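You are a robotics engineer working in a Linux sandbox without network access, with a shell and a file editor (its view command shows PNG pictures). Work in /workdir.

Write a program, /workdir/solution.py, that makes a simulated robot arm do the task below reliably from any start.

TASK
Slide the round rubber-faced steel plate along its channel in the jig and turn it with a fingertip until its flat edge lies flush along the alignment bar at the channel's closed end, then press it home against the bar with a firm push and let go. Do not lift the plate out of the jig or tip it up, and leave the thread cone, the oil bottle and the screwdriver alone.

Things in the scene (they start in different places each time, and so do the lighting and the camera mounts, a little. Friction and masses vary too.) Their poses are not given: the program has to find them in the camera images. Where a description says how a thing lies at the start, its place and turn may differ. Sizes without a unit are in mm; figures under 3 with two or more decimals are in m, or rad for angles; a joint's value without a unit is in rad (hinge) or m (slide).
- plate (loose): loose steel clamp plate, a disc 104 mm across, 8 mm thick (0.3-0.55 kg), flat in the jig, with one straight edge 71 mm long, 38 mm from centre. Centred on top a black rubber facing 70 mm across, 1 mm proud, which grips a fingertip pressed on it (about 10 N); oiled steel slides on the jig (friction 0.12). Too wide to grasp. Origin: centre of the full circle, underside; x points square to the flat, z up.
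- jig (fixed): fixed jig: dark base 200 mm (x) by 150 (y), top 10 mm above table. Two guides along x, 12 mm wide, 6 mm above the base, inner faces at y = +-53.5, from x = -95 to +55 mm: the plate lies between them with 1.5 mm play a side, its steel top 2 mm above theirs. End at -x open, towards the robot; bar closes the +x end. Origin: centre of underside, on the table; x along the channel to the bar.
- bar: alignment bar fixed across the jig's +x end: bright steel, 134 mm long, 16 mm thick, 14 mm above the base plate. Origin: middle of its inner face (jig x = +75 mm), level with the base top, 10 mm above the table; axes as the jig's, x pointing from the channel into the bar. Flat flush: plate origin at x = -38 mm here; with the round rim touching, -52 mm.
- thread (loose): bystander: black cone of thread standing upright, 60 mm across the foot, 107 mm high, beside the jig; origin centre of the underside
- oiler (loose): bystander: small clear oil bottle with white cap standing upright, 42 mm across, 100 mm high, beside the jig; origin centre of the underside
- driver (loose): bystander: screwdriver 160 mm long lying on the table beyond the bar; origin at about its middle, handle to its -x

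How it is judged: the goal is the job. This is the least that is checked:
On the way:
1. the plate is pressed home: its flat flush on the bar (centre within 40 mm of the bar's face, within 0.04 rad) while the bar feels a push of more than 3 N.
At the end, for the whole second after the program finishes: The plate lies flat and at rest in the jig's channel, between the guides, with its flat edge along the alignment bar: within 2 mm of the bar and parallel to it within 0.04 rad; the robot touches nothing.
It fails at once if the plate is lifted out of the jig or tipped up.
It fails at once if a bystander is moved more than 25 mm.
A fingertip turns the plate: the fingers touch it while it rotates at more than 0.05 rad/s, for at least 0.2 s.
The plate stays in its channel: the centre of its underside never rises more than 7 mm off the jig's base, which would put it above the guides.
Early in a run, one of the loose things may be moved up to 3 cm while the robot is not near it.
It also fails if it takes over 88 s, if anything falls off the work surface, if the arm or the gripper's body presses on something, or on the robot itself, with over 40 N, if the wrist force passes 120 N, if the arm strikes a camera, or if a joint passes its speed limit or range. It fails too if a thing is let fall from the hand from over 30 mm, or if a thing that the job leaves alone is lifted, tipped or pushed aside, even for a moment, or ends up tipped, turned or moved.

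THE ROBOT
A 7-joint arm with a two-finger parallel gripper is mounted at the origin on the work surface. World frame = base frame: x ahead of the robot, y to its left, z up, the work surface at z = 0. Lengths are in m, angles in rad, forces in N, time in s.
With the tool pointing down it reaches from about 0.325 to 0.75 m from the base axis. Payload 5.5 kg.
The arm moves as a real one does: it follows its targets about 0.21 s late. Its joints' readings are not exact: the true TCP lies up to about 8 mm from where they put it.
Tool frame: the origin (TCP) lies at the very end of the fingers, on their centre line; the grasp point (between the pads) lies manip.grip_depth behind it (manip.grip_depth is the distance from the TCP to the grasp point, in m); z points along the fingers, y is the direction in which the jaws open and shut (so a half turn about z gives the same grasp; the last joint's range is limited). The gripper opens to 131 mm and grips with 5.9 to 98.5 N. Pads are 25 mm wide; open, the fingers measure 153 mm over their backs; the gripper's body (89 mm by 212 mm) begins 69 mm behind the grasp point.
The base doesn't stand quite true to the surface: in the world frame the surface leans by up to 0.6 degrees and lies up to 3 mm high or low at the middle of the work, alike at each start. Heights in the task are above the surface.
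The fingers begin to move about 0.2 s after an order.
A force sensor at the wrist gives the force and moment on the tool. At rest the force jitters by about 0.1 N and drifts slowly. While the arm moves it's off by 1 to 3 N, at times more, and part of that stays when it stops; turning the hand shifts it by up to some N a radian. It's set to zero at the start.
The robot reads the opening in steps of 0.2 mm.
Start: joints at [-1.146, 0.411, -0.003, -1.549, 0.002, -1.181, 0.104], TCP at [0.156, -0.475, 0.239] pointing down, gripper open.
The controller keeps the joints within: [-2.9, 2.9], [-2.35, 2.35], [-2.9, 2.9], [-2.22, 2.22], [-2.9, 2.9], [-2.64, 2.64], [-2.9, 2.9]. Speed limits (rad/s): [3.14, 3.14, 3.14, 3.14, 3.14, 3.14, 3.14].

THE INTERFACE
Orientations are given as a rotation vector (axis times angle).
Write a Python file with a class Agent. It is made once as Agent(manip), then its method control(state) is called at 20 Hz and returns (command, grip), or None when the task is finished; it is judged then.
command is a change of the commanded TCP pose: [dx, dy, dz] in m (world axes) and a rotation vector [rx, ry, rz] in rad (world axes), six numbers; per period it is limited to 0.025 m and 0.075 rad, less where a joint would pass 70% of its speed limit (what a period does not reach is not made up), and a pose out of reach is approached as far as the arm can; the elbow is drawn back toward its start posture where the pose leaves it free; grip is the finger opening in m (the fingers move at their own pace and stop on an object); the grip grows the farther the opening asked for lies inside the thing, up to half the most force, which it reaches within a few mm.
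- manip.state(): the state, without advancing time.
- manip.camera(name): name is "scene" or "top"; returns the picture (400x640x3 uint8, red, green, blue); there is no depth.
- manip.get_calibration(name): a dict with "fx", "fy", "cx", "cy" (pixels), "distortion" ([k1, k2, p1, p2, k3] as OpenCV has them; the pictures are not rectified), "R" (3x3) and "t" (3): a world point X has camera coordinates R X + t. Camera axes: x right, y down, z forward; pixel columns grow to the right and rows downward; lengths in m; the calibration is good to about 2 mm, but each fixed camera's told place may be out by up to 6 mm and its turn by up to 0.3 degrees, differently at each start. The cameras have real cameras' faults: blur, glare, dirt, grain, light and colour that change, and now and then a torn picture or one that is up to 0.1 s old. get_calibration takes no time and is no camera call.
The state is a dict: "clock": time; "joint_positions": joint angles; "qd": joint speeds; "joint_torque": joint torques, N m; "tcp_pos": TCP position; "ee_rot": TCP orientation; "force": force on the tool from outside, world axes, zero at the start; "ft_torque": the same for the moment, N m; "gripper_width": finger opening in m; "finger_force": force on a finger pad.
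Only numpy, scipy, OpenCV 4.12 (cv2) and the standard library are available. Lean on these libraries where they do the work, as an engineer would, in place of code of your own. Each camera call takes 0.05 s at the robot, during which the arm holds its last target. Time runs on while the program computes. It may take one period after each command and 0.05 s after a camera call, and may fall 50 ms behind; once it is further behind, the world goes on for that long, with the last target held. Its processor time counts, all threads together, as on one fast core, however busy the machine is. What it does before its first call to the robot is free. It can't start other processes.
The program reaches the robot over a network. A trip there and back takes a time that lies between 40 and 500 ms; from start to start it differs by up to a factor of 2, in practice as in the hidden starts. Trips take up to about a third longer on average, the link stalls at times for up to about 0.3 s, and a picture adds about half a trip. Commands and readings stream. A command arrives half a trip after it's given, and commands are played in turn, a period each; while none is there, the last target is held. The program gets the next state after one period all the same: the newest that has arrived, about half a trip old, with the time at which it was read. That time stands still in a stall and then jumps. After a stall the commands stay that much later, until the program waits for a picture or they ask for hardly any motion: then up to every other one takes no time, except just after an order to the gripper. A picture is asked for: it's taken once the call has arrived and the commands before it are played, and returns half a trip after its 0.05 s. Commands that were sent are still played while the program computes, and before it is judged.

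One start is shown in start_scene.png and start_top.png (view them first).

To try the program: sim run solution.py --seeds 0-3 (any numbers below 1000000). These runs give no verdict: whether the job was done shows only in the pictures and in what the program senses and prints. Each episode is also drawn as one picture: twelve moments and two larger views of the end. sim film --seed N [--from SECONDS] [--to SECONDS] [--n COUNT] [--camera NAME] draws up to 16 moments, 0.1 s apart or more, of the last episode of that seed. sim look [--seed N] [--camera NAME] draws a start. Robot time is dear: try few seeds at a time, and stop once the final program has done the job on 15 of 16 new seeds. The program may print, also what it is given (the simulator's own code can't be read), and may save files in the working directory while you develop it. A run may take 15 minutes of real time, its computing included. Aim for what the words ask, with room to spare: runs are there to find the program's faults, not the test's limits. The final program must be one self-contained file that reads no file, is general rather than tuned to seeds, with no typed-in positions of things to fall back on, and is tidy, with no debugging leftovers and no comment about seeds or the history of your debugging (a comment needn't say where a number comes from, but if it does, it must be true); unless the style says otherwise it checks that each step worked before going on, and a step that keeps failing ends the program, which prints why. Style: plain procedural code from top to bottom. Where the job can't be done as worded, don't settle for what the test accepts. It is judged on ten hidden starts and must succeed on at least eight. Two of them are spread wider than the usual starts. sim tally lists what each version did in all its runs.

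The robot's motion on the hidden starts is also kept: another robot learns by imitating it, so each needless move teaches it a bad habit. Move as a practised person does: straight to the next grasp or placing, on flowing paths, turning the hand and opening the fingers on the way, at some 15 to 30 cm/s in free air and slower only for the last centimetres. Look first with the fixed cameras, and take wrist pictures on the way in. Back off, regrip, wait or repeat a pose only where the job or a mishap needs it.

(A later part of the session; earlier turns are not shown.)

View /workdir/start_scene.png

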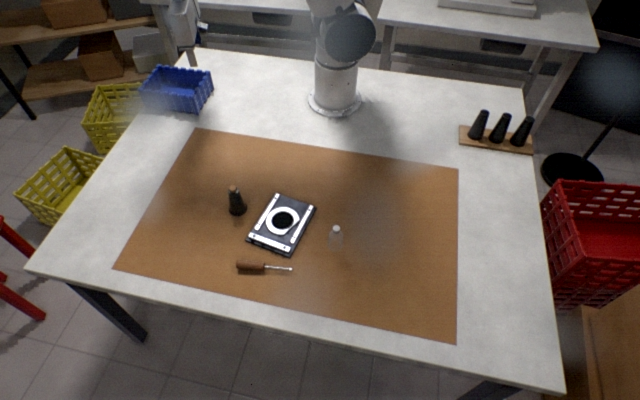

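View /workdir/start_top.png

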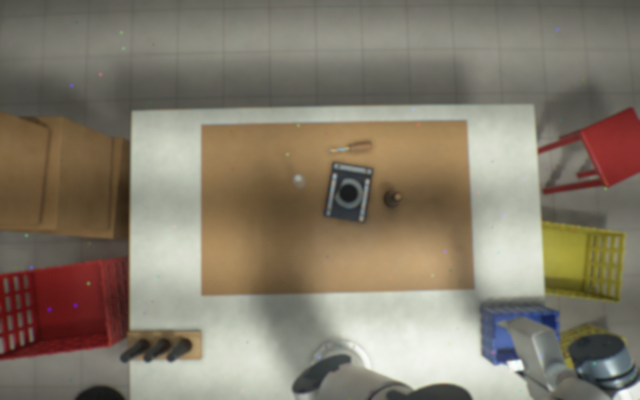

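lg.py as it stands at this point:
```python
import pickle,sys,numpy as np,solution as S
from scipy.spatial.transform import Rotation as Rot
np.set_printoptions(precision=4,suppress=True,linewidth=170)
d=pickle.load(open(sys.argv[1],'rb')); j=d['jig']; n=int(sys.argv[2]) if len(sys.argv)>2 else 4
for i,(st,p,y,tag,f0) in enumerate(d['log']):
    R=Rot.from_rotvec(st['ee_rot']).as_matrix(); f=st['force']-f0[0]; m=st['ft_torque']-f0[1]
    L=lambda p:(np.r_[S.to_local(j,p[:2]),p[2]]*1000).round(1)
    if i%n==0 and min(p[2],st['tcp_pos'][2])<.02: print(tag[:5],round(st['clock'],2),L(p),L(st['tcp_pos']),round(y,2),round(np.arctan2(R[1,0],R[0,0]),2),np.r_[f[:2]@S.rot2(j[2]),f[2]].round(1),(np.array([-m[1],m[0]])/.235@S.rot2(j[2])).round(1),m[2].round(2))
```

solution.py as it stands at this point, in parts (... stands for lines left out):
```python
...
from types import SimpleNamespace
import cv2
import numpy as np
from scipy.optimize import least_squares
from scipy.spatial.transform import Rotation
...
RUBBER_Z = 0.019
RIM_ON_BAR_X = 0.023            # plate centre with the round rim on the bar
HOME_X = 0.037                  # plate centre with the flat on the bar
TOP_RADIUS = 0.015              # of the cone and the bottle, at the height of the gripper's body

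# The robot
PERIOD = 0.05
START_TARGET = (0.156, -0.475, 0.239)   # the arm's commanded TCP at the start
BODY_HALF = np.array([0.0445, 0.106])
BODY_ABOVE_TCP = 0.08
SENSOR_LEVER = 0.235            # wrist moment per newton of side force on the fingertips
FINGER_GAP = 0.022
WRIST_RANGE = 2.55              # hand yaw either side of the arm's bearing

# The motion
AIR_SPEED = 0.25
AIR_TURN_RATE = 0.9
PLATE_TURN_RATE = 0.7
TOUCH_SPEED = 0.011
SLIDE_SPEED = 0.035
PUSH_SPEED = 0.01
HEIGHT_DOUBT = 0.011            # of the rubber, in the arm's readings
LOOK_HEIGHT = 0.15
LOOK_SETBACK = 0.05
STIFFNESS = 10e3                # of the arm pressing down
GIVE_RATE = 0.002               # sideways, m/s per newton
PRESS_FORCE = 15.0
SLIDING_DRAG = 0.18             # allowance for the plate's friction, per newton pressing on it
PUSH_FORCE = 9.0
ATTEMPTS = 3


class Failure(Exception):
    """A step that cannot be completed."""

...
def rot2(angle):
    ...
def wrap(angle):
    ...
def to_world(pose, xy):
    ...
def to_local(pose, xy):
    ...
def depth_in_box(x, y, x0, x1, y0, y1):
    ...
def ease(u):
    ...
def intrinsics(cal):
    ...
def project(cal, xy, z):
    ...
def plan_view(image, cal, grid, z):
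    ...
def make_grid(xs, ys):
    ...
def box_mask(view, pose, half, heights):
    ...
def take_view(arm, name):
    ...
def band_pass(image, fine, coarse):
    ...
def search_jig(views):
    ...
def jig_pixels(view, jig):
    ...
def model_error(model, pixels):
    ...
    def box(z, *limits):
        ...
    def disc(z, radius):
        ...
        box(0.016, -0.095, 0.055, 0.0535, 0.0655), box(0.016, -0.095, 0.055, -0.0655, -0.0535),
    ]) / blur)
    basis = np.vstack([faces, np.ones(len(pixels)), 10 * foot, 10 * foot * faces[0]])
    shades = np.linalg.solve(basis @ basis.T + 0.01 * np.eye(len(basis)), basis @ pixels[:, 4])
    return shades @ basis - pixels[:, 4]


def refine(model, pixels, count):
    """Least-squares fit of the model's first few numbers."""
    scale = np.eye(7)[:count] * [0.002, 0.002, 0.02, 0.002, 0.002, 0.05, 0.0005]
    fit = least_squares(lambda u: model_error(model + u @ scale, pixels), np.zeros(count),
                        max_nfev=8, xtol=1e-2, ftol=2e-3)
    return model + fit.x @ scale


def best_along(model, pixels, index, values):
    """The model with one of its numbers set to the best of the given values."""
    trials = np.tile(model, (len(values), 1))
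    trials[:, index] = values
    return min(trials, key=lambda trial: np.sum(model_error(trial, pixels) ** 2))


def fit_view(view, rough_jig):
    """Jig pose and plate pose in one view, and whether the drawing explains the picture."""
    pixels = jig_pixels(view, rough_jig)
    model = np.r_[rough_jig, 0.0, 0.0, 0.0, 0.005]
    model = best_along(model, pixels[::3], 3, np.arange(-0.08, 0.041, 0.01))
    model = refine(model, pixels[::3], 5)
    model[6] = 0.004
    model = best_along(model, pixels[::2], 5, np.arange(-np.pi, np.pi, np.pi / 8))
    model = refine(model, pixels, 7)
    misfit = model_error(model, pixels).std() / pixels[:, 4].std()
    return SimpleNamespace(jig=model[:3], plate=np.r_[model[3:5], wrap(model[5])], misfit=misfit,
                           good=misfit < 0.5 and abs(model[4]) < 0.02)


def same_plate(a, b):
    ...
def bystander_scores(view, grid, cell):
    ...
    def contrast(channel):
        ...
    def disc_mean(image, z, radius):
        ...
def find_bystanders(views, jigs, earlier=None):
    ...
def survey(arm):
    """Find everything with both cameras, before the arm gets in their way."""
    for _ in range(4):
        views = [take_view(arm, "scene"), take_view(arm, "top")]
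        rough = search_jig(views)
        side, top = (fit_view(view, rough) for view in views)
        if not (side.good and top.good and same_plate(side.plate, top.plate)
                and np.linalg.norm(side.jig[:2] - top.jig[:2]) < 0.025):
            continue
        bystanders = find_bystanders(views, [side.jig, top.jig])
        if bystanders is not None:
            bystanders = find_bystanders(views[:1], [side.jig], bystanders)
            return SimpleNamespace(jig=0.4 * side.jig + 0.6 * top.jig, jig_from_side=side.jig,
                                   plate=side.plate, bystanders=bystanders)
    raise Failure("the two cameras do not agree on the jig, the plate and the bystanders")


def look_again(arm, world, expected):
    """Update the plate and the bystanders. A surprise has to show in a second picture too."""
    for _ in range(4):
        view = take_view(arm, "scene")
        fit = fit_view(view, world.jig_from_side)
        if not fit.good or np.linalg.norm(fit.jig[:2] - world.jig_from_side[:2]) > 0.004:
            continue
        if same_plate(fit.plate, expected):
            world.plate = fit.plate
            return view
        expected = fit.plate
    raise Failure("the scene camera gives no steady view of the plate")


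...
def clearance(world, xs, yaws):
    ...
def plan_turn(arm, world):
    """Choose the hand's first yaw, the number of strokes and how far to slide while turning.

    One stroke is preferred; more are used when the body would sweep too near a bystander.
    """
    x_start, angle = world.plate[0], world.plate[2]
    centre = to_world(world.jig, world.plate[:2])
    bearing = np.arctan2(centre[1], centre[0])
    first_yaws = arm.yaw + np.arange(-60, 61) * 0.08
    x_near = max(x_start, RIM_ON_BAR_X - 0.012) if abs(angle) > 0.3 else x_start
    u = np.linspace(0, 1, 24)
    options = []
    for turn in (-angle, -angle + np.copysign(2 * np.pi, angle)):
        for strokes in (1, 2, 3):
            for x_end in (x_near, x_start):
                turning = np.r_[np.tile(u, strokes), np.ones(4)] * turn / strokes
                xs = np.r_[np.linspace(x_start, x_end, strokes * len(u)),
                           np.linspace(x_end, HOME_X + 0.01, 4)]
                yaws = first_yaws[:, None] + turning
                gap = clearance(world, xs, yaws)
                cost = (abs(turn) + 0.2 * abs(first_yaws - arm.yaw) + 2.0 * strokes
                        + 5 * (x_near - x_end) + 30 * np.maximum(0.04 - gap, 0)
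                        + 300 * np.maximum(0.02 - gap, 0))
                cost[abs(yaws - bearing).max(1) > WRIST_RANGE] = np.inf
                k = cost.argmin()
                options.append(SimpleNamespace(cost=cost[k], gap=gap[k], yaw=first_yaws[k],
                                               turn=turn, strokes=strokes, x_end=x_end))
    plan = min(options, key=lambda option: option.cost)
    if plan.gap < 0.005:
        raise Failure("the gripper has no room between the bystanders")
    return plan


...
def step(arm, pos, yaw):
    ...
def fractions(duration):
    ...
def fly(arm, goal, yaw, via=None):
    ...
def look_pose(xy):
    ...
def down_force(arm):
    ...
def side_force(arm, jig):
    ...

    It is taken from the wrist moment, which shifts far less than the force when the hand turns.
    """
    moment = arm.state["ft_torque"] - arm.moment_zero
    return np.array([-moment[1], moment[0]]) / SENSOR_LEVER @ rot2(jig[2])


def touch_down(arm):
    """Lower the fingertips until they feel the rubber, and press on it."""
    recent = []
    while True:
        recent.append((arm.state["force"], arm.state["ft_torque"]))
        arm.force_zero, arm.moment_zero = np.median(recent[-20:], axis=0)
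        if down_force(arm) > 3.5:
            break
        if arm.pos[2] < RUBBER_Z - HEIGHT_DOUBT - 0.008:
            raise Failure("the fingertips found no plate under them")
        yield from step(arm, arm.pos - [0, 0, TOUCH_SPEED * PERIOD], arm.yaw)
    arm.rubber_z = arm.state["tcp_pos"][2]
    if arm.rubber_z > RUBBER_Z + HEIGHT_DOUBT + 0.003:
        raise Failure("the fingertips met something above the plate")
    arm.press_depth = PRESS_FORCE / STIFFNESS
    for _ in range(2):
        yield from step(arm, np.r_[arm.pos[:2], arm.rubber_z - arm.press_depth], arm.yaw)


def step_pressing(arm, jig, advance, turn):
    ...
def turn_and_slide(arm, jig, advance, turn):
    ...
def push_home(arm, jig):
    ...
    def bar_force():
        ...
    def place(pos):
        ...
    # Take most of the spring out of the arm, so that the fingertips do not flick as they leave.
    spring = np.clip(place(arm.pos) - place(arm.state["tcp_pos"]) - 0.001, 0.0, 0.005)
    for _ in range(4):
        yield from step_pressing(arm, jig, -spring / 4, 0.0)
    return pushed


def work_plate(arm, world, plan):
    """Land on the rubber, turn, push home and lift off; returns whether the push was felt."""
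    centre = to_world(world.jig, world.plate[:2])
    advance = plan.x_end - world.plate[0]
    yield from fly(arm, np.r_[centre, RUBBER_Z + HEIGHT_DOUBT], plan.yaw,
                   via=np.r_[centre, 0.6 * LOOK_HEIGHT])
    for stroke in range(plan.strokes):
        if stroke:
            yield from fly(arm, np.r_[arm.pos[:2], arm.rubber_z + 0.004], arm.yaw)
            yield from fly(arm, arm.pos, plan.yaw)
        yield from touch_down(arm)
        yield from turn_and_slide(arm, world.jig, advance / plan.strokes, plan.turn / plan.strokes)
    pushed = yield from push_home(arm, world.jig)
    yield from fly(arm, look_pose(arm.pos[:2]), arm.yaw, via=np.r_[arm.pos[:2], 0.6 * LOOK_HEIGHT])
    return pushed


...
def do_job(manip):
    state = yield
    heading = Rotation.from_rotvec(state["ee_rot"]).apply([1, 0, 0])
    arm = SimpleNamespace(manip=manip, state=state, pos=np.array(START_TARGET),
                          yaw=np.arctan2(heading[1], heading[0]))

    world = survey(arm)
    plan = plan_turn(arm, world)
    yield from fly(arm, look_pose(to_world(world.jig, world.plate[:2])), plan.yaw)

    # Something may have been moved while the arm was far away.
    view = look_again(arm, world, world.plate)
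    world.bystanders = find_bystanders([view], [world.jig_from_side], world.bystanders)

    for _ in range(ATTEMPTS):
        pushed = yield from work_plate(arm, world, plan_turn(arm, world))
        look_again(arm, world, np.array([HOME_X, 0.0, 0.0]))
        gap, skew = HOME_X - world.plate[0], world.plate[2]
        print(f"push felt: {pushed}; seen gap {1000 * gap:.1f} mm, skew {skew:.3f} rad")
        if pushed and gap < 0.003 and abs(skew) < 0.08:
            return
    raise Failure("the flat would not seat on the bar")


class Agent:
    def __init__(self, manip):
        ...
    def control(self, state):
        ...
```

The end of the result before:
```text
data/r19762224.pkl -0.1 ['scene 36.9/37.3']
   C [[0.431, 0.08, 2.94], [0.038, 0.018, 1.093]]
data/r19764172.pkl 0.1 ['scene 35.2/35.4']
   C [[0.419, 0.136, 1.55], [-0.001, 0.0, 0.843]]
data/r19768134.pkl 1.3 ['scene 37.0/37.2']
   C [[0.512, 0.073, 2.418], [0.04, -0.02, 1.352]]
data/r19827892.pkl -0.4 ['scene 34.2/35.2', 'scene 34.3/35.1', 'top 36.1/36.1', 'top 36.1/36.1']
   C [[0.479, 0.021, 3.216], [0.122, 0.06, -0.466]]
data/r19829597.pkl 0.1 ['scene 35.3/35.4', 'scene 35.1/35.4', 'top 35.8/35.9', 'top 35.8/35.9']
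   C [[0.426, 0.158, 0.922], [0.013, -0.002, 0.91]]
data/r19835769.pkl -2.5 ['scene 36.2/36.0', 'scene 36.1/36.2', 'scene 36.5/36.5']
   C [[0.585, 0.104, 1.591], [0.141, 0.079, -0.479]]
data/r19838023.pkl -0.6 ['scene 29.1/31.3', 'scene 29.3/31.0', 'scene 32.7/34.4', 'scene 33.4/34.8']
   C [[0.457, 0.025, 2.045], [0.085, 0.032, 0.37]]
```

```bash
cd /workdir; python3 - <<'E'
s=open('solution.py').read()
a=s.index("def touch_down"); b=s.index("def work_plate")
s=s[:a]+'''def bar_force(arm, jig):
    """The push against the fingertips beyond what sliding the plate takes."""
    return -side_force(arm, jig)[0] - SLIDING_DRAG * down_force(arm)


def along_channel(jig, pos):
    return to_local(jig, pos[:2])[0]


def touch_down(arm):
    """Lower the fingertips until they feel the rubber, and press on it."""
    recent = []
    while True:
        recent.append((arm.state["force"], arm.state["ft_torque"]))
        arm.force_zero, arm.moment_zero = np.median(recent[-20:], axis=0)
        if down_force(arm) > 3.5:
            break
        height = arm.pos[2] - RUBBER_Z
        if height < -2 * HEIGHT_DOUBT:
            raise Failure("the fingertips found no plate under them")
        speed = np.interp(height, [0.0, HEIGHT_DOUBT], [TOUCH_SPEED, 3 * TOUCH_SPEED])
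        yield from step(arm, arm.pos - [0, 0, speed * PERIOD], arm.yaw)
    arm.rubber_z = arm.state["tcp_pos"][2]
    if arm.rubber_z > RUBBER_Z + 2 * HEIGHT_DOUBT:
        raise Failure("the fingertips met something above the plate")
    arm.press_depth = PRESS_FORCE / STIFFNESS
    yield from step(arm, np.r_[arm.pos[:2], arm.rubber_z - arm.press_depth], arm.yaw)


def step_pressing(arm, jig, advance, turn):
    """One period on the plate: keep the pressure, and give way to the guides and the bar."""
    lack = np.clip(PRESS_FORCE - down_force(arm), -15, 15)
    arm.press_depth = np.clip(arm.press_depth + PERIOD * lack / STIFFNESS, 0.0002, 0.0025)
    arm.rubber_z += 0.1 * (arm.state["tcp_pos"][2] - arm.rubber_z)
    across = side_force(arm, jig)[1]
    load = np.array([min(2.0 - bar_force(arm, jig), 0.0), across - np.clip(across, -1.5, 1.5)])
    shift = GIVE_RATE * PERIOD * np.clip(load, -6, 6) + [advance, 0.0]
    xy = arm.pos[:2] + rot2(jig[2]) @ shift
    yield from step(arm, np.r_[xy, arm.rubber_z - arm.press_depth], arm.yaw + turn)


def turn_and_slide(arm, jig, advance, turn):
    """Turn the plate with the wrist while sliding it steadily up the channel."""
    shares = np.diff(ease(fractions(max(abs(turn) / PLATE_TURN_RATE, advance / SLIDE_SPEED,
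                                        PERIOD))), prepend=0.0)
    for share in shares:
        yield from step_pressing(arm, jig, advance / len(shares), share * turn)


def push_home(arm, jig):
    """Slide on to the bar, push and let go; returns whether the bar pushed back firmly.

    The push is held while the pressure on the rubber is slowly taken off. As the grip fades,
    the bar can turn the plate square under the fingertips.
    """
    felt = 0
    while felt < 2 and along_channel(jig, arm.pos) < HOME_X + 0.025:
        speed = np.interp(HOME_X - along_channel(jig, arm.pos), [0.01, 0.025],
                          [PUSH_SPEED, SLIDE_SPEED])
        yield from step_pressing(arm, jig, speed * PERIOD, 0.0)
        felt = felt + 1 if bar_force(arm, jig) > 2.0 else 0

    start, firmest = arm.pos, 0.0
    further = along_channel(jig, arm.state["tcp_pos"]) + PUSH_TRAVEL - along_channel(jig, start)
    push = rot2(jig[2])[:, 0] * np.clip(further, 0.0, PUSH_TRAVEL)
    for u in fractions(RELEASE_TIME):
        yield from step(arm, start + np.r_[push * min(2 * u, 1.0), u * RELEASE_RISE], arm.yaw)
        firmest = max(firmest, bar_force(arm, jig))
    return firmest > FIRM_PUSH


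'''+s[b:]
s=s.replace("PUSH_FORCE = 9.0","FIRM_PUSH = 5.0\nPUSH_TRAVEL = 0.009             # of the target beyond first contact; the arm's springiness takes it up\nRELEASE_RISE = 0.005\nRELEASE_TIME = 1.2")
s=s.replace("SLIDE_SPEED = 0.035\nPUSH_SPEED = 0.01","SLIDE_SPEED = 0.022\nPUSH_SPEED = 0.008").replace("TOUCH_SPEED = 0.011","TOUCH_SPEED = 0.007").replace("HEIGHT_DOUBT = 0.011","HEIGHT_DOUBT = 0.008")
s=s.replace("FINGER_GAP = 0.022","TCP_CORRECTION = np.array([-0.003, 0.0045])   # mean landing error measured over the work area\nFINGER_GAP = 0.022")
s=s.replace("""    centre = to_world(world.jig, world.plate[:2])
    advance""","""    centre = to_world(world.jig, world.plate[:2])
    advance""")
s=s.replace("""            return SimpleNamespace(jig=0.4 * side.jig + 0.6 * top.jig, jig_from_side=side.jig,
                                   plate=side.plate, bystanders=bystanders)""","""            jig = 0.4 * side.jig + 0.6 * top.jig + np.r_[TCP_CORRECTION, 0.0]
            return SimpleNamespace(jig=jig, jig_from_side=side.jig, plate=side.plate,
                                   bystanders=bystanders)""")
s=s.replace("RIM_ON_BAR_X - 0.012) if abs(angle) > 0.3 else x_start","RIM_ON_BAR_X - 0.005)")
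# later looks keep the jig where the first look put it
s=s.replace('''def refine(model, pixels, count):
    """Least-squares fit of the model's first few numbers."""
    scale = np.eye(7)[:count] * [0.002, 0.002, 0.02, 0.002, 0.002, 0.05, 0.0005]
    fit = least_squares(lambda u: model_error(model + u @ scale, pixels), np.zeros(count),''','''def refine(model, pixels, free):
    """Least-squares fit of a slice of the model's numbers."""
    scale = np.diag([0.002, 0.002, 0.02, 0.002, 0.002, 0.05, 0.0005])[free]
    fit = least_squares(lambda u: model_error(model + u @ scale, pixels), np.zeros(len(scale)),''')
s=s.replace("def fit_view(view, rough_jig):","def fit_view(view, jig, jig_known=False):").replace("pixels = jig_pixels(view, rough_jig)\n    model = np.r_[rough_jig,","first = 3 if jig_known else 0\n    pixels = jig_pixels(view, jig)\n    model = np.r_[jig,")
s=s.replace("pixels[::3], 5)","pixels[::3], slice(first, 5))").replace("pixels, 7)","pixels, slice(first, 7))")
s=s.replace("""        fit = fit_view(view, world.jig_from_side)
        if not fit.good or np.linalg.norm(fit.jig[:2] - world.jig_from_side[:2]) > 0.004:""","""        fit = fit_view(view, world.jig_from_side, jig_known=True)
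        if not fit.good:""")
s=s.replace("if pushed and gap < 0.003 and abs(skew) < 0.08:\n            return","""if pushed and gap < 0.003:
            return
        if abs(skew) < 0.25:
            world.plate[2] = 0.0""")
open('solution.py','w').write(s)
E
cat > chk.py <<'E'

_job=do_job
def do_job(manip):
    A=[]
    _w('survey',lambda a,r:A.extend([a[0],r]))
    yield from _job(manip)
    arm,world=A
    for k in range(2):
        yield from fly(arm,np.array([.3,-.35,.2]),-.9)
        for _ in range(8): yield from step(arm,arm.pos,arm.yaw)
        print('CHECK')
        for n in('scene','top'): fit_view(take_view(arm,n),REC['J'][n=='top'],True)
        if k: break
        c=to_world(world.jig,[.030,0]); y=world.jig[2]-np.pi/2
        yield from fly(arm,look_pose(c),y)
        yield from fly(arm,np.r_[c,.027],y,via=np.r_[c,.09])
        yield from touch_down(arm)
        p=arm.pos.copy(); TAG[0]='test'
        for u in fractions(1.5): yield from step(arm,p+np.r_[rot2(world.jig[2])[:,0]*.004*u,.0012*u],y)
        p=arm.pos.copy()
        for u in fractions(3): yield from step(arm,p+[0,0,.004*u],y)
        yield from fly(arm,look_pose(c),y,via=np.r_[c,.09])
E
sed -i "s/^_w('fit_view'.*/_w('fit_view',lambda a,r:(print('  fit',r.jig,r.plate,round(r.misfit,2)),REC.setdefault('J',[]).append(r.jig),REC.setdefault('P',[]).append(r.plate)))/" rec.py
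cat solution.py rec.py chk.py > x.py; sim run x.py --seeds 0,3,4,5 | tee out.txt | grep -v ' by '; for f in $(grep -o 'data/r.*pkl' out.txt); do echo $f; python3 lg.py $f 4 | grep -v '^test'| awk '/^fly/&&!s{s=NR} !s||NR<s+3'; done
```

```text
seed 0: ran (31.19 s, 0.33 s of it while the program computed)
  peaks (forces smoothed over 0.04 s; joint_speed as a share of its limit): {'wrist_N': 53.18, 'joint_speed': 0.54}
  printed:
      fit [ 0.6064 -0.0499 -0.4851] [ 0.0005  0.001  -2.2232] 0.32
      fit [ 0.6179 -0.0496 -0.4873] [ 0.0004  0.001  -2.2461] 0.27
      plan {'cost': 4.223, 'gap': 0.054, 'yaw': -1.253, 'turn': 2.223, 'strokes': 1.0, 'x_end': 0.018}
      fit [ 0.6064 -0.0499 -0.4851] [ 0.0004  0.0008 -2.2131] 0.32
      plan {'cost': 4.213, 'gap': 0.054, 'yaw': -1.253, 'turn': 2.213, 'strokes': 1.0, 'x_end': 0.018}
      fit [ 0.6064 -0.0499 -0.4851] [ 0.0356 -0.001  -0.0558] 0.31
    push felt: True; seen gap 1.4 mm, skew -0.056 rad
    CHECK
      fit [ 0.6064 -0.0499 -0.4851] [ 0.0356 -0.001  -0.1018] 0.32
      fit [ 0.6179 -0.0496 -0.4873] [ 0.036  -0.001   0.0182] 0.28
    CHECK
      fit [ 0.6064 -0.0499 -0.4851] [ 0.0356 -0.001   0.0918] 0.32
      fit [ 0.6179 -0.0496 -0.4873] [ 0.036  -0.001   0.0191] 0.27
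    done: the plate is home
    data/r20000161.pkl
seed 3: ran (27.62 s, 0.32 s of it while the program computed)
  peaks (forces smoothed over 0.04 s; joint_speed as a share of its limit): {'wrist_N': 56.1, 'joint_speed': 0.63}
  printed:
      fit [0.4873 0.0044 0.0843] [-0.031   0.0001  1.7372] 0.28
      fit [0.4843 0.0009 0.0813] [-0.0306  0.0006  1.7374] 0.24
      plan {'cost': 4.203, 'gap': 0.029, 'yaw': -0.533, 'turn': -1.737, 'strokes': 1.0, 'x_end': 0.018}
      fit [0.4873 0.0044 0.0843] [-0.0311  0.0001  1.7334] 0.27
      plan {'cost': 4.054, 'gap': 0.029, 'yaw': -0.533, 'turn': -1.733, 'strokes': 1.0, 'x_end': 0.018}
      fit [0.4873 0.0044 0.0843] [0.0366 0.0011 0.1219] 0.25
    push felt: True; seen gap 0.4 mm, skew 0.122 rad
    CHECK
      fit [0.4873 0.0044 0.0843] [0.0366 0.0011 0.1374] 0.22
      fit [0.4843 0.0009 0.0813] [0.0377 0.0013 0.0429] 0.25
    CHECK
      fit [0.4873 0.0044 0.0843] [0.0366 0.0012 0.1351] 0.22
      fit [0.4843 0.0009 0.0813] [0.0378 0.0013 0.0461] 0.25
    done: the plate is home
    data/r19994609.pkl
seed 4: ran (37.25 s, 0.31 s of it while the program computed)
  peaks (forces smoothed over 0.04 s; joint_speed as a share of its limit): {'wrist_N': 60.33, 'joint_speed': 0.64}
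  printed:
      fit [ 0.5123  0.0018 -0.4096] [-0.0089  0.0009  1.7929] 0.31
      fit [ 0.5132  0.0036 -0.426 ] [-0.0083  0.      1.7942] 0.21
      plan {'cost': 4.2, 'gap': 0.03, 'yaw': -0.693, 'turn': -1.793, 'strokes': 1.0, 'x_end': 0.018}
      fit [ 0.5123  0.0018 -0.4096] [-0.0091  0.0007  1.8945] 0.37
      plan {'cost': 4.204, 'gap': 0.03, 'yaw': -0.613, 'turn': -1.894, 'strokes': 1.0, 'x_end': 0.018}
      fit [ 0.5123  0.0018 -0.4096] [0.0324 0.0017 0.0148] 0.35
    push felt: True; seen gap 4.6 mm, skew 0.015 rad
      plan {'cost': 2.0, 'gap': 0.09, 'yaw': -2.508, 'turn': -0.0, 'strokes': 1.0, 'x_end': 0.032}
      fit [ 0.5123  0.0018 -0.4096] [0.0338 0.0002 0.0481] 0.33
    push felt: True; seen gap 3.2 mm, skew 0.048 rad
      plan {'cost': 2.0, 'gap': 0.09, 'yaw': -2.508, 'turn': -0.0, 'strokes': 1.0, 'x_end': 0.034}
      fit [ 0.5123  0.0018 -0.4096] [ 0.0363 -0.0007  0.0296] 0.35
    push felt: True; seen gap 0.7 mm, skew 0.030 rad
    CHECK
      fit [ 0.5123  0.0018 -0.4096] [ 0.0362 -0.0011 -0.1665] 0.33
      fit [ 0.5132  0.0036 -0.426 ] [ 0.0363 -0.0015 -0.0089] 0.23
    CHECK
      fit [ 0.5123  0.0018 -0.4096] [ 0.0361 -0.0011 -0.1538] 0.33
      fit [ 0.5132  0.0036 -0.426 ] [ 0.0362 -0.0015 -0.0144] 0.23
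    done: the plate is home
    data/r20007982.pkl
seed 5: ran (29.84 s, 0.33 s of it while the program computed)
  peaks (forces smoothed over 0.04 s; joint_speed as a share of its limit): {'wrist_N': 66.33, 'joint_speed': 0.57}
  printed:
      fit [ 0.4878  0.1446 -0.2124] [-0.0341 -0.0003  1.3969] 0.29
      fit [ 0.4874  0.1487 -0.2223] [-0.0315 -0.0002  1.2726] 0.21
      plan {'cost': 3.493, 'gap': 0.048, 'yaw': -0.773, 'turn': -1.397, 'strokes': 1.0, 'x_end': 0.018}
      fit [ 0.4878  0.1446 -0.2124] [-0.0342 -0.0002  1.4078] 0.3
      plan {'cost': 3.408, 'gap': 0.048, 'yaw': -0.773, 'turn': -1.408, 'strokes': 1.0, 'x_end': 0.018}
      fit [ 0.4878  0.1446 -0.2124] [ 0.0366 -0.0005  0.3712] 0.31
      fit [ 0.4878  0.1446 -0.2124] [ 0.0367 -0.0004  0.3612] 0.31
    push felt: True; seen gap 0.3 mm, skew 0.361 rad
    CHECK
      fit [ 0.4878  0.1446 -0.2124] [ 0.0367 -0.0003  0.3536] 0.3
      fit [ 0.4874  0.1487 -0.2223] [ 0.0372 -0.0006 -0.0706] 0.23
    CHECK
      fit [ 0.4878  0.1446 -0.2124] [ 0.0362 -0.0022  0.1116] 0.3
      fit [ 0.4874  0.1487 -0.2223] [ 0.0373 -0.0018  0.0234] 0.23
    done: the plate is home
    data/r19998738.pkl
seed 0 drawn, picture: /workdir/pics/film_23_0.png
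seed 3 drawn, picture: /workdir/pics/film_23_3.png
seed 4 drawn, picture: /workdir/pics/film_23_4.png
seed 5 drawn, picture: /workdir/pics/film_23_5.png
4 run
data/r20000161.pkl
touch 5.06 [ 0.4  0.8 18.6] [ 1.   0.5 23.4] -1.25 -1.25 [-0.  -0.4  0.1] [-0.  0.] 0.0
touch 5.26 [ 0.4  0.8 17.2] [ 0.7  0.5 20.4] -1.25 -1.25 [ 0.  -0.2  0.6] [-0. -0.] -0.0
touch 5.46 [ 0.4  0.8 15.8] [ 0.5  0.6 18.5] -1.25 -1.25 [-0.2 -0.1  0.5] [ 0. -0.] -0.0
touch 5.66 [ 0.4  0.8 14.4] [ 0.4  0.6 16.9] -1.25 -1.25 [-0.   0.4  0.2] [-0.  0.] 0.0
turn_ 5.86 [ 0.7  0.8 14.5] [ 0.6  0.6 16. ] -1.25 -1.25 [-1.   0.2  6. ] [-1.3 -0.2] 0.01
turn_ 6.05 [ 1.8  0.8 14.4] [ 1.6  0.7 15.8] -1.21 -1.25 [-1.9  0.2 15. ] [-2.4 -0.5] 0.01
turn_ 6.26 [ 2.9  0.8 14.3] [ 2.3  0.7 15.8] -1.13 -1.25 [-2.  -0.6 14.9] [-2.3 -0.8] -0.04
turn_ 6.46 [ 4.   0.8 14.2] [ 2.9  1.  15.8] -1.02 -1.22 [-0.9  0.4 12.5] [-1.  -0.1] -0.07
turn_ 6.66 [ 5.1  0.8 14.2] [ 5.7  1.1 15.7] -0.87 -1.14 [-1.3  0.  19.7] [-2.3 -1.2] -0.07
turn_ 6.86 [ 6.2  0.7 14.4] [ 9.4  1.1 15.6] -0.69 -1.03 [-2.  -1.4 35.1] [-1.9 -1.9] -0.17
turn_ 7.06 [ 7.3  0.5 14.7] [11.1  0.9 15.6] -0.5 -0.89 [-2.5 -2.7 33.3] [-0.6 -2.1] -0.16
turn_ 7.26 [ 8.4  0.1 14.9] [12.5  0.7 15.7] -0.3 -0.72 [-3.1 -3.  31.6] [-0.2 -2.4] -0.17
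turn_ 7.45 [ 9.5 -0.2 15.2] [13.5  0.6 15.7] -0.09 -0.54 [-4.1 -3.3 31.2] [-0.1 -1.8] -0.16
turn_ 7.66 [10.6 -0.2 15.5] [14.4  0.6 15.8] 0.11 -0.33 [-4.  -5.4 30.3] [-0.2 -1. ] -0.14
turn_ 7.86 [11.7 -0.2 15.6] [15.2  0.7 15.9] 0.31 -0.12 [-3.4 -4.8 30.6] [-0.6 -0.2] -0.11
turn_ 8.05 [12.8 -0.2 15.6] [16.  1. 16.] 0.49 0.07 [-4.9 -5.6 28.3] [-1.1  0.5] -0.1
turn_ 8.26 [13.9 -0.2 15.7] [17.   1.1 16. ] 0.65 0.28 [-3.3 -7.1 29.2] [-1.5  0.6] -0.08
turn_ 8.46 [15.  -0.2 15.8] [18.   1.1 16.1] 0.79 0.46 [-4.5 -8.3 30.2] [-1.9  0.4] -0.07
turn_ 8.66 [16.1 -0.2 15.8] [19.   1.  16.1] 0.89 0.62 [ -2.8 -10.3  29.3] [-2.3  0.1] -0.07
turn_ 8.86 [17.2 -0.2 15.8] [19.7  0.9 16.2] 0.95 0.76 [-3.3 -9.7 26.5] [-1.8 -0.1] -0.05
push_ 9.05 [18.8 -0.2 15.9] [19.4  0.8 16.2] 0.96 0.86 [-2.2 -9.7 26.7] [-1.3  0.8] -0.05
push_ 9.26 [21.7 -0.2 16. ] [19.9  0.9 16.5] 0.96 0.93 [ -1.9 -10.2   9.5] [-0.8 -0.7] 0.04
push_ 9.45 [24.1 -0.2 15.9] [20.8  0.8 16.5] 0.96 0.95 [-3.3 -9.6  8. ] [-2.  -0.1] 0.07
push_ 9.66 [26.1 -0.2 15.8] [23.4  0.8 16.4] 0.96 0.96 [ -2.7 -10.3   8.1] [-2.  -0.3] 0.09
push_ 9.86 [27.8 -0.2 15.7] [25.6  0.8 16.4] 0.96 0.96 [ -3.3 -10.1   8. ] [-2.1 -0.3] 0.09
push_ 10.06 [29.4 -0.2 15.5] [27.6  0.8 16.3] 0.96 0.96 [-3.5 -9.5  8.3] [-2.2 -0.3] 0.09
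push_ 10.26 [31.  -0.2 15.4] [29.4  0.8 16.2] 0.96 0.96 [ -3.6 -10.1   8.7] [-2.2 -0.4] 0.1
push_ 10.46 [32.6 -0.2 15.2] [31.1  0.8 16.2] 0.96 0.96 [-3.4 -9.8  9.5] [-2.4 -0.4] 0.09
push_ 10.66 [34.2 -0.2 15.1] [32.8  0.8 16.1] 0.96 0.96 [ -2.9 -10.2  10.8] [-2.5 -0.5] 0.09
push_ 10.86 [35.8 -0.2 15. ] [34.4  0.8 16.1] 0.96 0.96 [ -3.7 -10.3  11.6] [-2.7 -0.5] 0.1
push_ 11.06 [37.4 -0.2 14.9] [36.1  0.8 16. ] 0.96 0.96 [-3.5 -9.9 12.1] [-2.8 -0.5] 0.1
push_ 11.26 [39.  -0.2 14.7] [37.8  0.8 16. ] 0.96 0.96 [ -3.9 -10.6  12.7] [-2.9 -0.6] 0.1
push_ 11.46 [40.6 -0.2 14.7] [39.4  0.8 15.9] 0.96 0.96 [ -3.6 -10.2  13. ] [-3.  -0.6] 0.1
push_ 11.65 [42.2 -0.2 14.6] [41.   0.8 15.9] 0.96 0.96 [ -3.8 -10.1  14.3] [-3.1 -0.5] 0.1
push_ 11.86 [43.8 -0.2 14.5] [42.7  0.8 15.8] 0.96 0.96 [ -3.9 -10.4  14.5] [-3.1 -0.5] 0.1
push_ 12.06 [45.8 -0.2 14.9] [43.2  0.8 15.7] 0.96 0.96 [-7.7 -9.9 18.4] [-7.6 -0.4] 0.11
push_ 12.26 [48.3 -0.2 15.8] [43.3  0.8 15.6] 0.96 0.96 [-12.5  -9.8  23.3] [-12.6  -0.4] 0.13
push_ 12.46 [50.8 -0.2 16.6] [43.3  0.7 15.5] 0.96 0.96 [-17.7 -10.   25.7] [-17.3  -0.4] 0.13
push_ 12.66 [52.1 -0.2 17.4] [43.4  0.7 15.5] 0.96 0.96 [-22.5  -9.8  26.5] [-22.2  -0.4] 0.1
push_ 12.86 [52.1 -0.2 18.3] [43.6  0.7 15.5] 0.96 0.96 [-27.1  -9.9  26.1] [-26.6  -0.4] 0.09
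push_ 13.06 [52.1 -0.2 19.1] [51.1 -0.4 16.2] 0.96 0.96 [ -1.4 -11.1   0.3] [-0.  -1.7] 0.11
fly 13.26 [52.  -0.2 23.9] [52.4  0.1 17.1] 0.96 0.96 [ -2.2 -10.9  -0.2] [-0.3 -1.6] 0.1
fly 13.46 [49.5 -1.2 52.2] [52.2 -0.2 18.1] 0.96 0.96 [ -2.5 -10.9   0.2] [-0.4 -1.6] 0.1
fly 13.66 [38.6 -5.6 92.5] [49.7 -1.1 19.3] 0.96 0.96 [ -1.8 -11.2  -1.1] [-0.2 -1.5] 0.11
data/r19994609.pkl
touch 4.56 [-31.1   0.1  19.8] [-30.9  -0.2  25.7] -0.53 -0.53 [-0.6  0.3  0.1] [-0.   0.1] -0.0
touch 4.77 [-31.1   0.1  18.3] [-30.9  -0.   22. ] -0.53 -0.53 [-0.7  0.1 -0.1] [-0.  0.] -0.0
touch 4.97 [-31.1   0.1  16.9] [-31.1   0.   19.6] -0.53 -0.53 [-0.3 -0.1 -0.1] [-0.  0.] -0.0
touch 5.17 [-31.1   0.1  15.5] [-31.2   0.1  17.9] -0.53 -0.53 [ 0.1 -0.2 -0. ] [-0.  0.] 0.0
turn_ 5.36 [-29.1   0.1  15.8] [-30.7  -0.2  17.2] -0.54 -0.53 [-1.2  0.6 14.5] [-1.6  1. ] 0.01
turn_ 5.56 [-25.2   0.1  15.9] [-29.6  -0.7  17. ] -0.6 -0.53 [-2.3  0.7 26.7] [-2.8  1.1] 0.01
turn_ 5.77 [-21.3   0.1  16. ] [-25.9  -0.9  17. ] -0.71 -0.55 [-2.2 -0.4 24.5] [-2.6 -0.2] 0.05
turn_ 5.96 [-17.3   0.1  16.1] [-22.4  -0.8  17. ] -0.86 -0.6 [-1.3 -0.3 22.5] [-2.2 -0.2] 0.07
turn_ 6.17 [-13.4   0.1  16.2] [-18.4  -0.7  16.9] -1.05 -0.72 [-1.3 -1.1 20.8] [-1.8 -0.3] 0.09
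turn_ 6.37 [-9.5  0.1 16.2] [-14.6  -0.6  16.9] -1.24 -0.86 [-0.8  0.9 18.8] [-1.7 -0.3] 0.08
turn_ 6.57 [-5.6  0.1 16.2] [-10.9  -0.5  16.8] -1.45 -1.04 [-0.4  0.4 18.8] [-1.8 -0.1] 0.09
turn_ 6.77 [-1.6  0.1 16.2] [-7.1 -0.4 16.7] -1.66 -1.24 [ 0.9  1.5 18.9] [-1.9  0.3] 0.09
turn_ 6.97 [ 2.3  0.1 16.2] [-3.2 -0.1 16.6] -1.85 -1.44 [ 0.6  1.6 18.5] [-2.   1.2] 0.1
turn_ 7.17 [ 6.2  0.1 16.2] [ 0.6 -0.1 16.6] -2.02 -1.65 [-0.5 -0.1 18.1] [-2.1  1.4] 0.1
turn_ 7.32 [10.1  0.1 16.3] [ 3.5 -0.  16.5] -2.15 -1.79 [-0.5 -0.3 19.1] [-2.2  1.5] 0.11
turn_ 7.57 [14.1  0.4 16.3] [ 8.1  0.1 16.4] -2.24 -1.99 [ 0.3 -0.1 19.5] [-2.3  2.2] 0.12
turn_ 7.77 [18.   0.6 16.3] [11.1  0.3 16.4] -2.27 -2.1 [-0.4 -0.3 18.8] [-2.2  2.5] 0.11
push_ 7.97 [21.1  1.2 16.3] [14.7  0.6 16.4] -2.27 -2.2 [-0.9  0.4 19.8] [-2.5  2.8] 0.11
push_ 8.17 [23.6  1.4 16.2] [17.7  1.  16.5] -2.27 -2.25 [-0.4  0.5  9. ] [-1.9  2.9] 0.03
push_ 8.37 [25.7  2.5 16.2] [20.4  1.  16.2] -2.27 -2.26 [-2.2  2.1 26.6] [-4.4  5.3] 0.02
push_ 8.57 [27.4  4.8 16.1] [23.   1.  15.9] -2.27 -2.27 [-3.9  5.6 47.7] [-6.8  8.7] 0.01
push_ 8.77 [29.   6.9 16. ] [25.1  1.1 15.9] -2.27 -2.27 [-4.   3.2 45. ] [-6.3  5.9] 0.01
push_ 8.97 [30.6  7.5 15.9] [27.   1.4 16. ] -2.27 -2.27 [-2.3 -2.7 40.2] [-5.4  0.3] 0.01
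push_ 9.17 [32.2  7.2 15.9] [28.6  2.5 16. ] -2.27 -2.27 [-3.6 -5.4 39.3] [-6.4 -2.6] -0.01
push_ 9.37 [33.8  6.9 16.1] [29.4  3.4 16. ] -2.27 -2.27 [-9.3 -4.8 42.8] [-11.6  -2.1] -0.11
push_ 9.57 [35.4  6.9 16.9] [29.9  3.7 15.9] -2.27 -2.27 [-15.3  -3.   49.4] [-18.3  -0.1] -0.23
push_ 9.77 [37.1  6.9 17.7] [30.   3.7 15.9] -2.27 -2.27 [-18.5  -1.2  52.6] [-21.5   1.2] -0.28
push_ 9.97 [38.4  6.9 18.6] [30.2  3.7 16. ] -2.27 -2.27 [-20.3  -1.6  48.4] [-23.1   0.9] -0.32
push_ 10.16 [38.4  6.9 19.4] [31.   4.  16.1] -2.27 -2.27 [-19.8  -1.4  43.1] [-22.5   0.9] -0.34
push_ 10.37 [38.4  6.9 20.2] [33.7  4.8 16.2] -2.27 -2.27 [-12.4  -0.9  29.2] [-13.9   1.1] -0.18
fly 10.56 [38.4  6.9 22. ] [35.9  5.7 16.4] -2.27 -2.27 [-6.4 -2.4 14.5] [-8.3 -0.3] 0.03
fly 10.77 [36.9  7.  44.3] [36.2  6.  16.6] -2.27 -2.27 [-2.8 -3.1  4.6] [-4.1 -1.2] 0.07
fly 10.97 [27.8  7.4 82.6] [38.3  7.3 18.7] -2.27 -2.27 [ 0.8 -1.6 -0.5] [-0.1 -0. ] 0.01
data/r20007982.pkl
touch 4.63 [-9.1  0.7 19.4] [-8.9 -0.4 27.7] -0.61 -0.61 [0.5 0.2 0.8] [ 0. -0.] 0.01
touch 4.83 [-9.1  0.7 17.9] [-8.9  0.4 23.4] -0.61 -0.61 [0.1 0.4 1.1] [-0.  0.] 0.0
touch 5.03 [-9.1  0.7 16.5] [-9.1  0.5 20.7] -0.61 -0.61 [-0.4  0.3  0. ] [-0.  0.] 0.0
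touch 5.23 [-9.1  0.7 15.1] [-9.2  0.5 18.7] -0.61 -0.61 [ 0.3 -0.1 -0.2] [ 0. -0.] 0.0
touch 5.43 [-9.1  0.7 13.7] [-9.3  0.5 17.1] -0.61 -0.61 [-0.3 -0.   0.3] [-0.  0.] -0.0
turn_ 5.63 [-7.6  0.7 15.4] [-8.3  0.6 16.8] -0.63 -0.61 [-2.1 -0.1 16.4] [-2.4 -0.1] -0.0
turn_ 5.83 [-5.7  0.7 15.6] [-7.1  0.7 16.6] -0.7 -0.61 [-3.6 -0.8 30.2] [-3.8 -0.4] -0.0
turn_ 6.03 [-3.7  0.7 15.7] [-6.2  0.9 16.7] -0.81 -0.62 [-2.6 -1.4 23.1] [-3.1 -1.2] 0.02
turn_ 6.23 [-1.7  0.7 15.8] [-4.   1.7 16.7] -0.96 -0.65 [-1.7 -0.3 19.8] [-1.9 -0.4] 0.09
turn_ 6.43 [ 0.2  0.7 15.8] [-2.1  1.9 16.7] -1.14 -0.73 [-1.9 -0.3 16.2] [-1.2 -0.2] 0.09
turn_ 6.63 [ 2.2  0.7 15.8] [-0.2  1.9 16.6] -1.33 -0.85 [-1.   0.1 15.8] [-1.  -0.3] 0.08
turn_ 6.83 [ 4.2  0.7 15.8] [ 1.6  1.8 16.6] -1.53 -1.0 [-1.2  0.8 15.2] [-1.1 -0.4] 0.07
turn_ 7.03 [ 6.2  0.7 15.8] [ 3.4  1.9 16.5] -1.74 -1.17 [-1.8  1.  15.7] [-1.2 -0.3] 0.08
turn_ 7.23 [ 8.1  0.7 15.7] [ 5.4  1.7 16.5] -1.94 -1.38 [-2.7 -0.  16. ] [-1.6 -0.2] 0.07
turn_ 7.43 [10.1  0.7 15.7] [ 7.3  1.7 16.4] -2.12 -1.58 [-3.3  1.4 16. ] [-1.7 -0.1] 0.08
turn_ 7.63 [12.1  0.7 15.7] [ 9.3  1.8 16.3] -2.28 -1.78 [-4.2  2.5 17.1] [-1.9  0.2] 0.08
turn_ 7.83 [14.1  0.7 15.7] [11.2  1.8 16.3] -2.4 -1.97 [-3.3  2.6 16.3] [-2.1  0.5] 0.08
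turn_ 8.03 [16.   0.7 15.6] [13.2  1.9 16.2] -2.48 -2.15 [-3.8  3.7 18. ] [-2.2  0.8] 0.09
turn_ 8.23 [18.   0.7 15.6] [15.1  2.  16.2] -2.51 -2.3 [-3.4  3.8 17.9] [-2.4  1.3] 0.1
push_ 8.43 [21.1  0.7 15.6] [16.9  2.  16.1] -2.51 -2.41 [-5.3  3.5 17.5] [-2.7  1.5] 0.1
push_ 8.63 [23.6  0.7 15.6] [18.1  2.8 16.2] -2.51 -2.48 [-3.9  3.2 12.6] [-1.9  0.9] 0.07
push_ 8.83 [25.7  2.2 15.7] [20.3  2.4 15.9] -2.51 -2.5 [-7.6  8.7 30.5] [-6.4  6.3] 0.02
push_ 9.03 [27.4  4.6 15.8] [23.6  2.4 15.7] -2.51 -2.51 [-8.8 10.1 43.8] [-8.  8.] 0.02
push_ 9.23 [29.   6.9 15.7] [25.8  2.5 15.7] -2.51 -2.51 [-8.5  9.  44.6] [-8.   7.1] 0.01
push_ 9.43 [30.5  8.2 15.6] [26.7  2.7 15.7] -2.51 -2.51 [-12.2   5.6  46.8] [-11.1   3.3] -0.01
push_ 9.63 [32.3  8.2 16.4] [27.   2.8 15.6] -2.51 -2.51 [-14.9   1.5  51. ] [-14.3  -1.1] -0.07
push_ 9.83 [34.1  8.2 17.3] [27.3  3.1 15.6] -2.51 -2.51 [-18.3  -1.6  55.8] [-17.9  -4.3] -0.2
push_ 10.03 [35.8  8.2 18.1] [27.6  3.4 15.6] -2.51 -2.51 [-22.1  -2.4  56.1] [-21.2  -5.3] -0.32
push_ 10.23 [35.8  8.2 18.9] [27.8  3.6 15.7] -2.51 -2.51 [-25.   -1.6  52.6] [-23.9  -5.1] -0.35
push_ 10.43 [35.8  8.2 19.8] [28.   3.9 15.7] -2.51 -2.51 [-27.7  -1.6  49.4] [-26.2  -4.7] -0.45
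push_ 10.63 [35.8  8.2 20.6] [29.   5.4 15.9] -2.51 -2.51 [-26.2   0.5  37.6] [-24.5  -2. ] -0.41
fly 10.83 [35.2  8.  36.4] [34.2  8.6 16.3] -2.51 -2.51 [-5.3  4.2  6.4] [-3.8  1.3] -0.02
fly 11.03 [29.1  5.2 72.3] [35.2  8.2 16.7] -2.51 -2.51 [-3.5  3.8  0.2] [-0.5  0.4] 0.0
touch 13.43 [32.4  1.7 19.4] [33.2  2.  24.4] -2.51 -2.51 [-0.1  0.2 -0. ] [-0.  0.] 0.0
data/r19998738.pkl
touch 5.13 [-34.2  -0.2  19. ] [-33.9  -0.3  24.7] -0.77 -0.77 [ 0.5 -0.3  0.7] [-0.1 -0. ] -0.0
touch 5.33 [-34.2  -0.2  17.6] [-34.1  -0.2  21.5] -0.77 -0.77 [ 0.4 -0.  -0. ] [ 0.  -0.1] -0.01
touch 5.53 [-34.2  -0.2  16.2] [-34.3  -0.2  19.1] -0.77 -0.77 [ 0.1 -0.4 -0.2] [ 0.  -0.1] -0.0
turn_ 5.73 [-33.1  -0.2  16.4] [-34.1  -0.2  17.9] -0.78 -0.77 [-1.1 -0.3  8.8] [-1.5 -0.3] -0.01
turn_ 5.93 [-28.7  -0.2  16.4] [-33.   -0.1  17.7] -0.82 -0.77 [-3.3 -0.8 25.1] [-3.5 -0.9] 0.01
turn_ 6.13 [-24.4  -0.2  16.6] [-31.3   0.4  17.7] -0.9 -0.78 [-3.1 -1.1 24.2] [-3.6 -1.7] 0.02
turn_ 6.33 [-20.   -0.2  16.7] [-27.2   1.3  17.6] -1.03 -0.81 [-2.9 -0.1 22. ] [-3.1 -0.7] 0.07
turn_ 6.53 [-15.7  -0.2  16.7] [-23.1   1.3  17.6] -1.18 -0.88 [-1.  -0.3 19.3] [-2.6 -0.7] 0.07
turn_ 6.73 [-11.4  -0.2  16.8] [-18.7   1.1  17.5] -1.35 -0.99 [-1.7 -0.4 19.7] [-2.2 -0.7] 0.07
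turn_ 6.93 [-7.  -0.2 16.8] [-14.5   1.1  17.5] -1.52 -1.14 [-0.8  0.9 17. ] [-2.  -0.5] 0.06
turn_ 7.13 [-2.7 -0.2 16.8] [-10.2   1.1  17.4] -1.69 -1.3 [-1.1  0.  17.7] [-1.8 -0.2] 0.05
turn_ 7.33 [ 1.7 -0.2 16.8] [-6.1  1.1 17.3] -1.85 -1.46 [-0.   0.9 18.3] [-1.8 -0. ] 0.04
turn_ 7.53 [ 6.  -0.2 16.8] [-1.6  1.  17.3] -1.99 -1.64 [ 0.2  0.8 17.9] [-1.8  0.2] 0.05
turn_ 7.73 [10.4 -0.2 16.7] [ 2.6  1.  17.2] -2.1 -1.81 [ 1.3  1.5 16.8] [-1.8  0.3] 0.05
turn_ 7.92 [14.7 -0.2 16.7] [ 6.7  1.3 17.1] -2.17 -1.94 [ 1.9  1.7 16.4] [-1.9  1.1] 0.05
push_ 8.13 [18.8 -0.2 16.7] [11.2  1.5 17.1] -2.18 -2.06 [ 1.5  2.3 17.4] [-2.   1.7] 0.05
push_ 8.33 [21.7 -0.2 16.7] [14.2  2.5 17. ] -2.18 -2.14 [ 1.3  0.4 18.1] [-2.  -0.5] 0.04
push_ 8.53 [24.1  0.4 16.6] [18.5  1.8 17.2] -2.18 -2.17 [1.5 4.7 8.4] [-1.3  4.3] -0.05
push_ 8.72 [26.1  1.7 16.6] [21.7  1.9 17. ] -2.18 -2.18 [ 0.7  5.4 19. ] [-3.5  5.2] -0.04
push_ 8.93 [27.8  3.3 16.7] [24.7  2.  16.7] -2.18 -2.18 [-1.3  5.3 32.3] [-5.5  5.5] -0.05
push_ 9.13 [29.4  4.6 16.7] [27.1  2.1 16.6] -2.18 -2.18 [-2.5  4.4 42.8] [-6.6  4. ] -0.03
push_ 9.33 [31.   4.9 16.6] [29.   2.2 16.5] -2.18 -2.18 [-2.1  1.3 45.4] [-6.5  1. ] -0.05
push_ 9.53 [32.6  4.9 16.5] [30.6  2.6 16.5] -2.18 -2.18 [-2.  -1.1 44.9] [-6.3 -0.9] -0.07
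push_ 9.72 [34.2  4.9 16.4] [32.2  3.1 16.5] -2.18 -2.18 [-1.6 -0.3 46.2] [-6.4 -0.7] -0.05
push_ 9.93 [35.8  4.9 16.4] [32.8  3.3 16.5] -2.18 -2.18 [-6.   0.1 51.4] [-10.4  -0.3] -0.03
push_ 10.13 [37.4  4.9 16.8] [33.   3.3 16.4] -2.18 -2.18 [-10.2   0.4  56.5] [-14.8  -0. ] 0.01
push_ 10.33 [39.2  4.9 17.6] [33.2  3.3 16.4] -2.18 -2.18 [-14.7   0.6  62. ] [-19.2   0.2] 0.06
push_ 10.53 [41.   4.9 18.4] [33.4  3.3 16.4] -2.18 -2.18 [-17.9   1.1  62.7] [-22.2   0.5] 0.13
push_ 10.72 [42.   4.9 19.3] [33.5  3.2 16.4] -2.18 -2.18 [-20.1   1.5  60. ] [-24.5   0.8] 0.16
push_ 10.93 [42.   4.9 20.1] [33.7  3.1 16.5] -2.18 -2.18 [-22.9   1.7  56.7] [-26.7   1. ] 0.23
push_ 11.13 [42.   4.9 20.9] [33.8  3.1 16.6] -2.18 -2.18 [-23.3   1.5  50. ] [-27.2   0.6] 0.28
fly 11.33 [41.9  4.9 25.6] [33.9  3.1 16.7] -2.18 -2.18 [-22.8  -0.4  38.8] [-26.8  -1.2] 0.29
fly 11.53 [39.5  3.6 53.3] [36.3  3.6 17. ] -2.18 -2.18 [-10.7  -1.2  15.5] [-13.7  -1.6] 0.15
touch 19.45 [30.   0.  18.6] [30.9  0.7 23. ] -1.79 -1.79 [-0.1 -0.5  0.9] [ 0.  -0.1] -0.01
```

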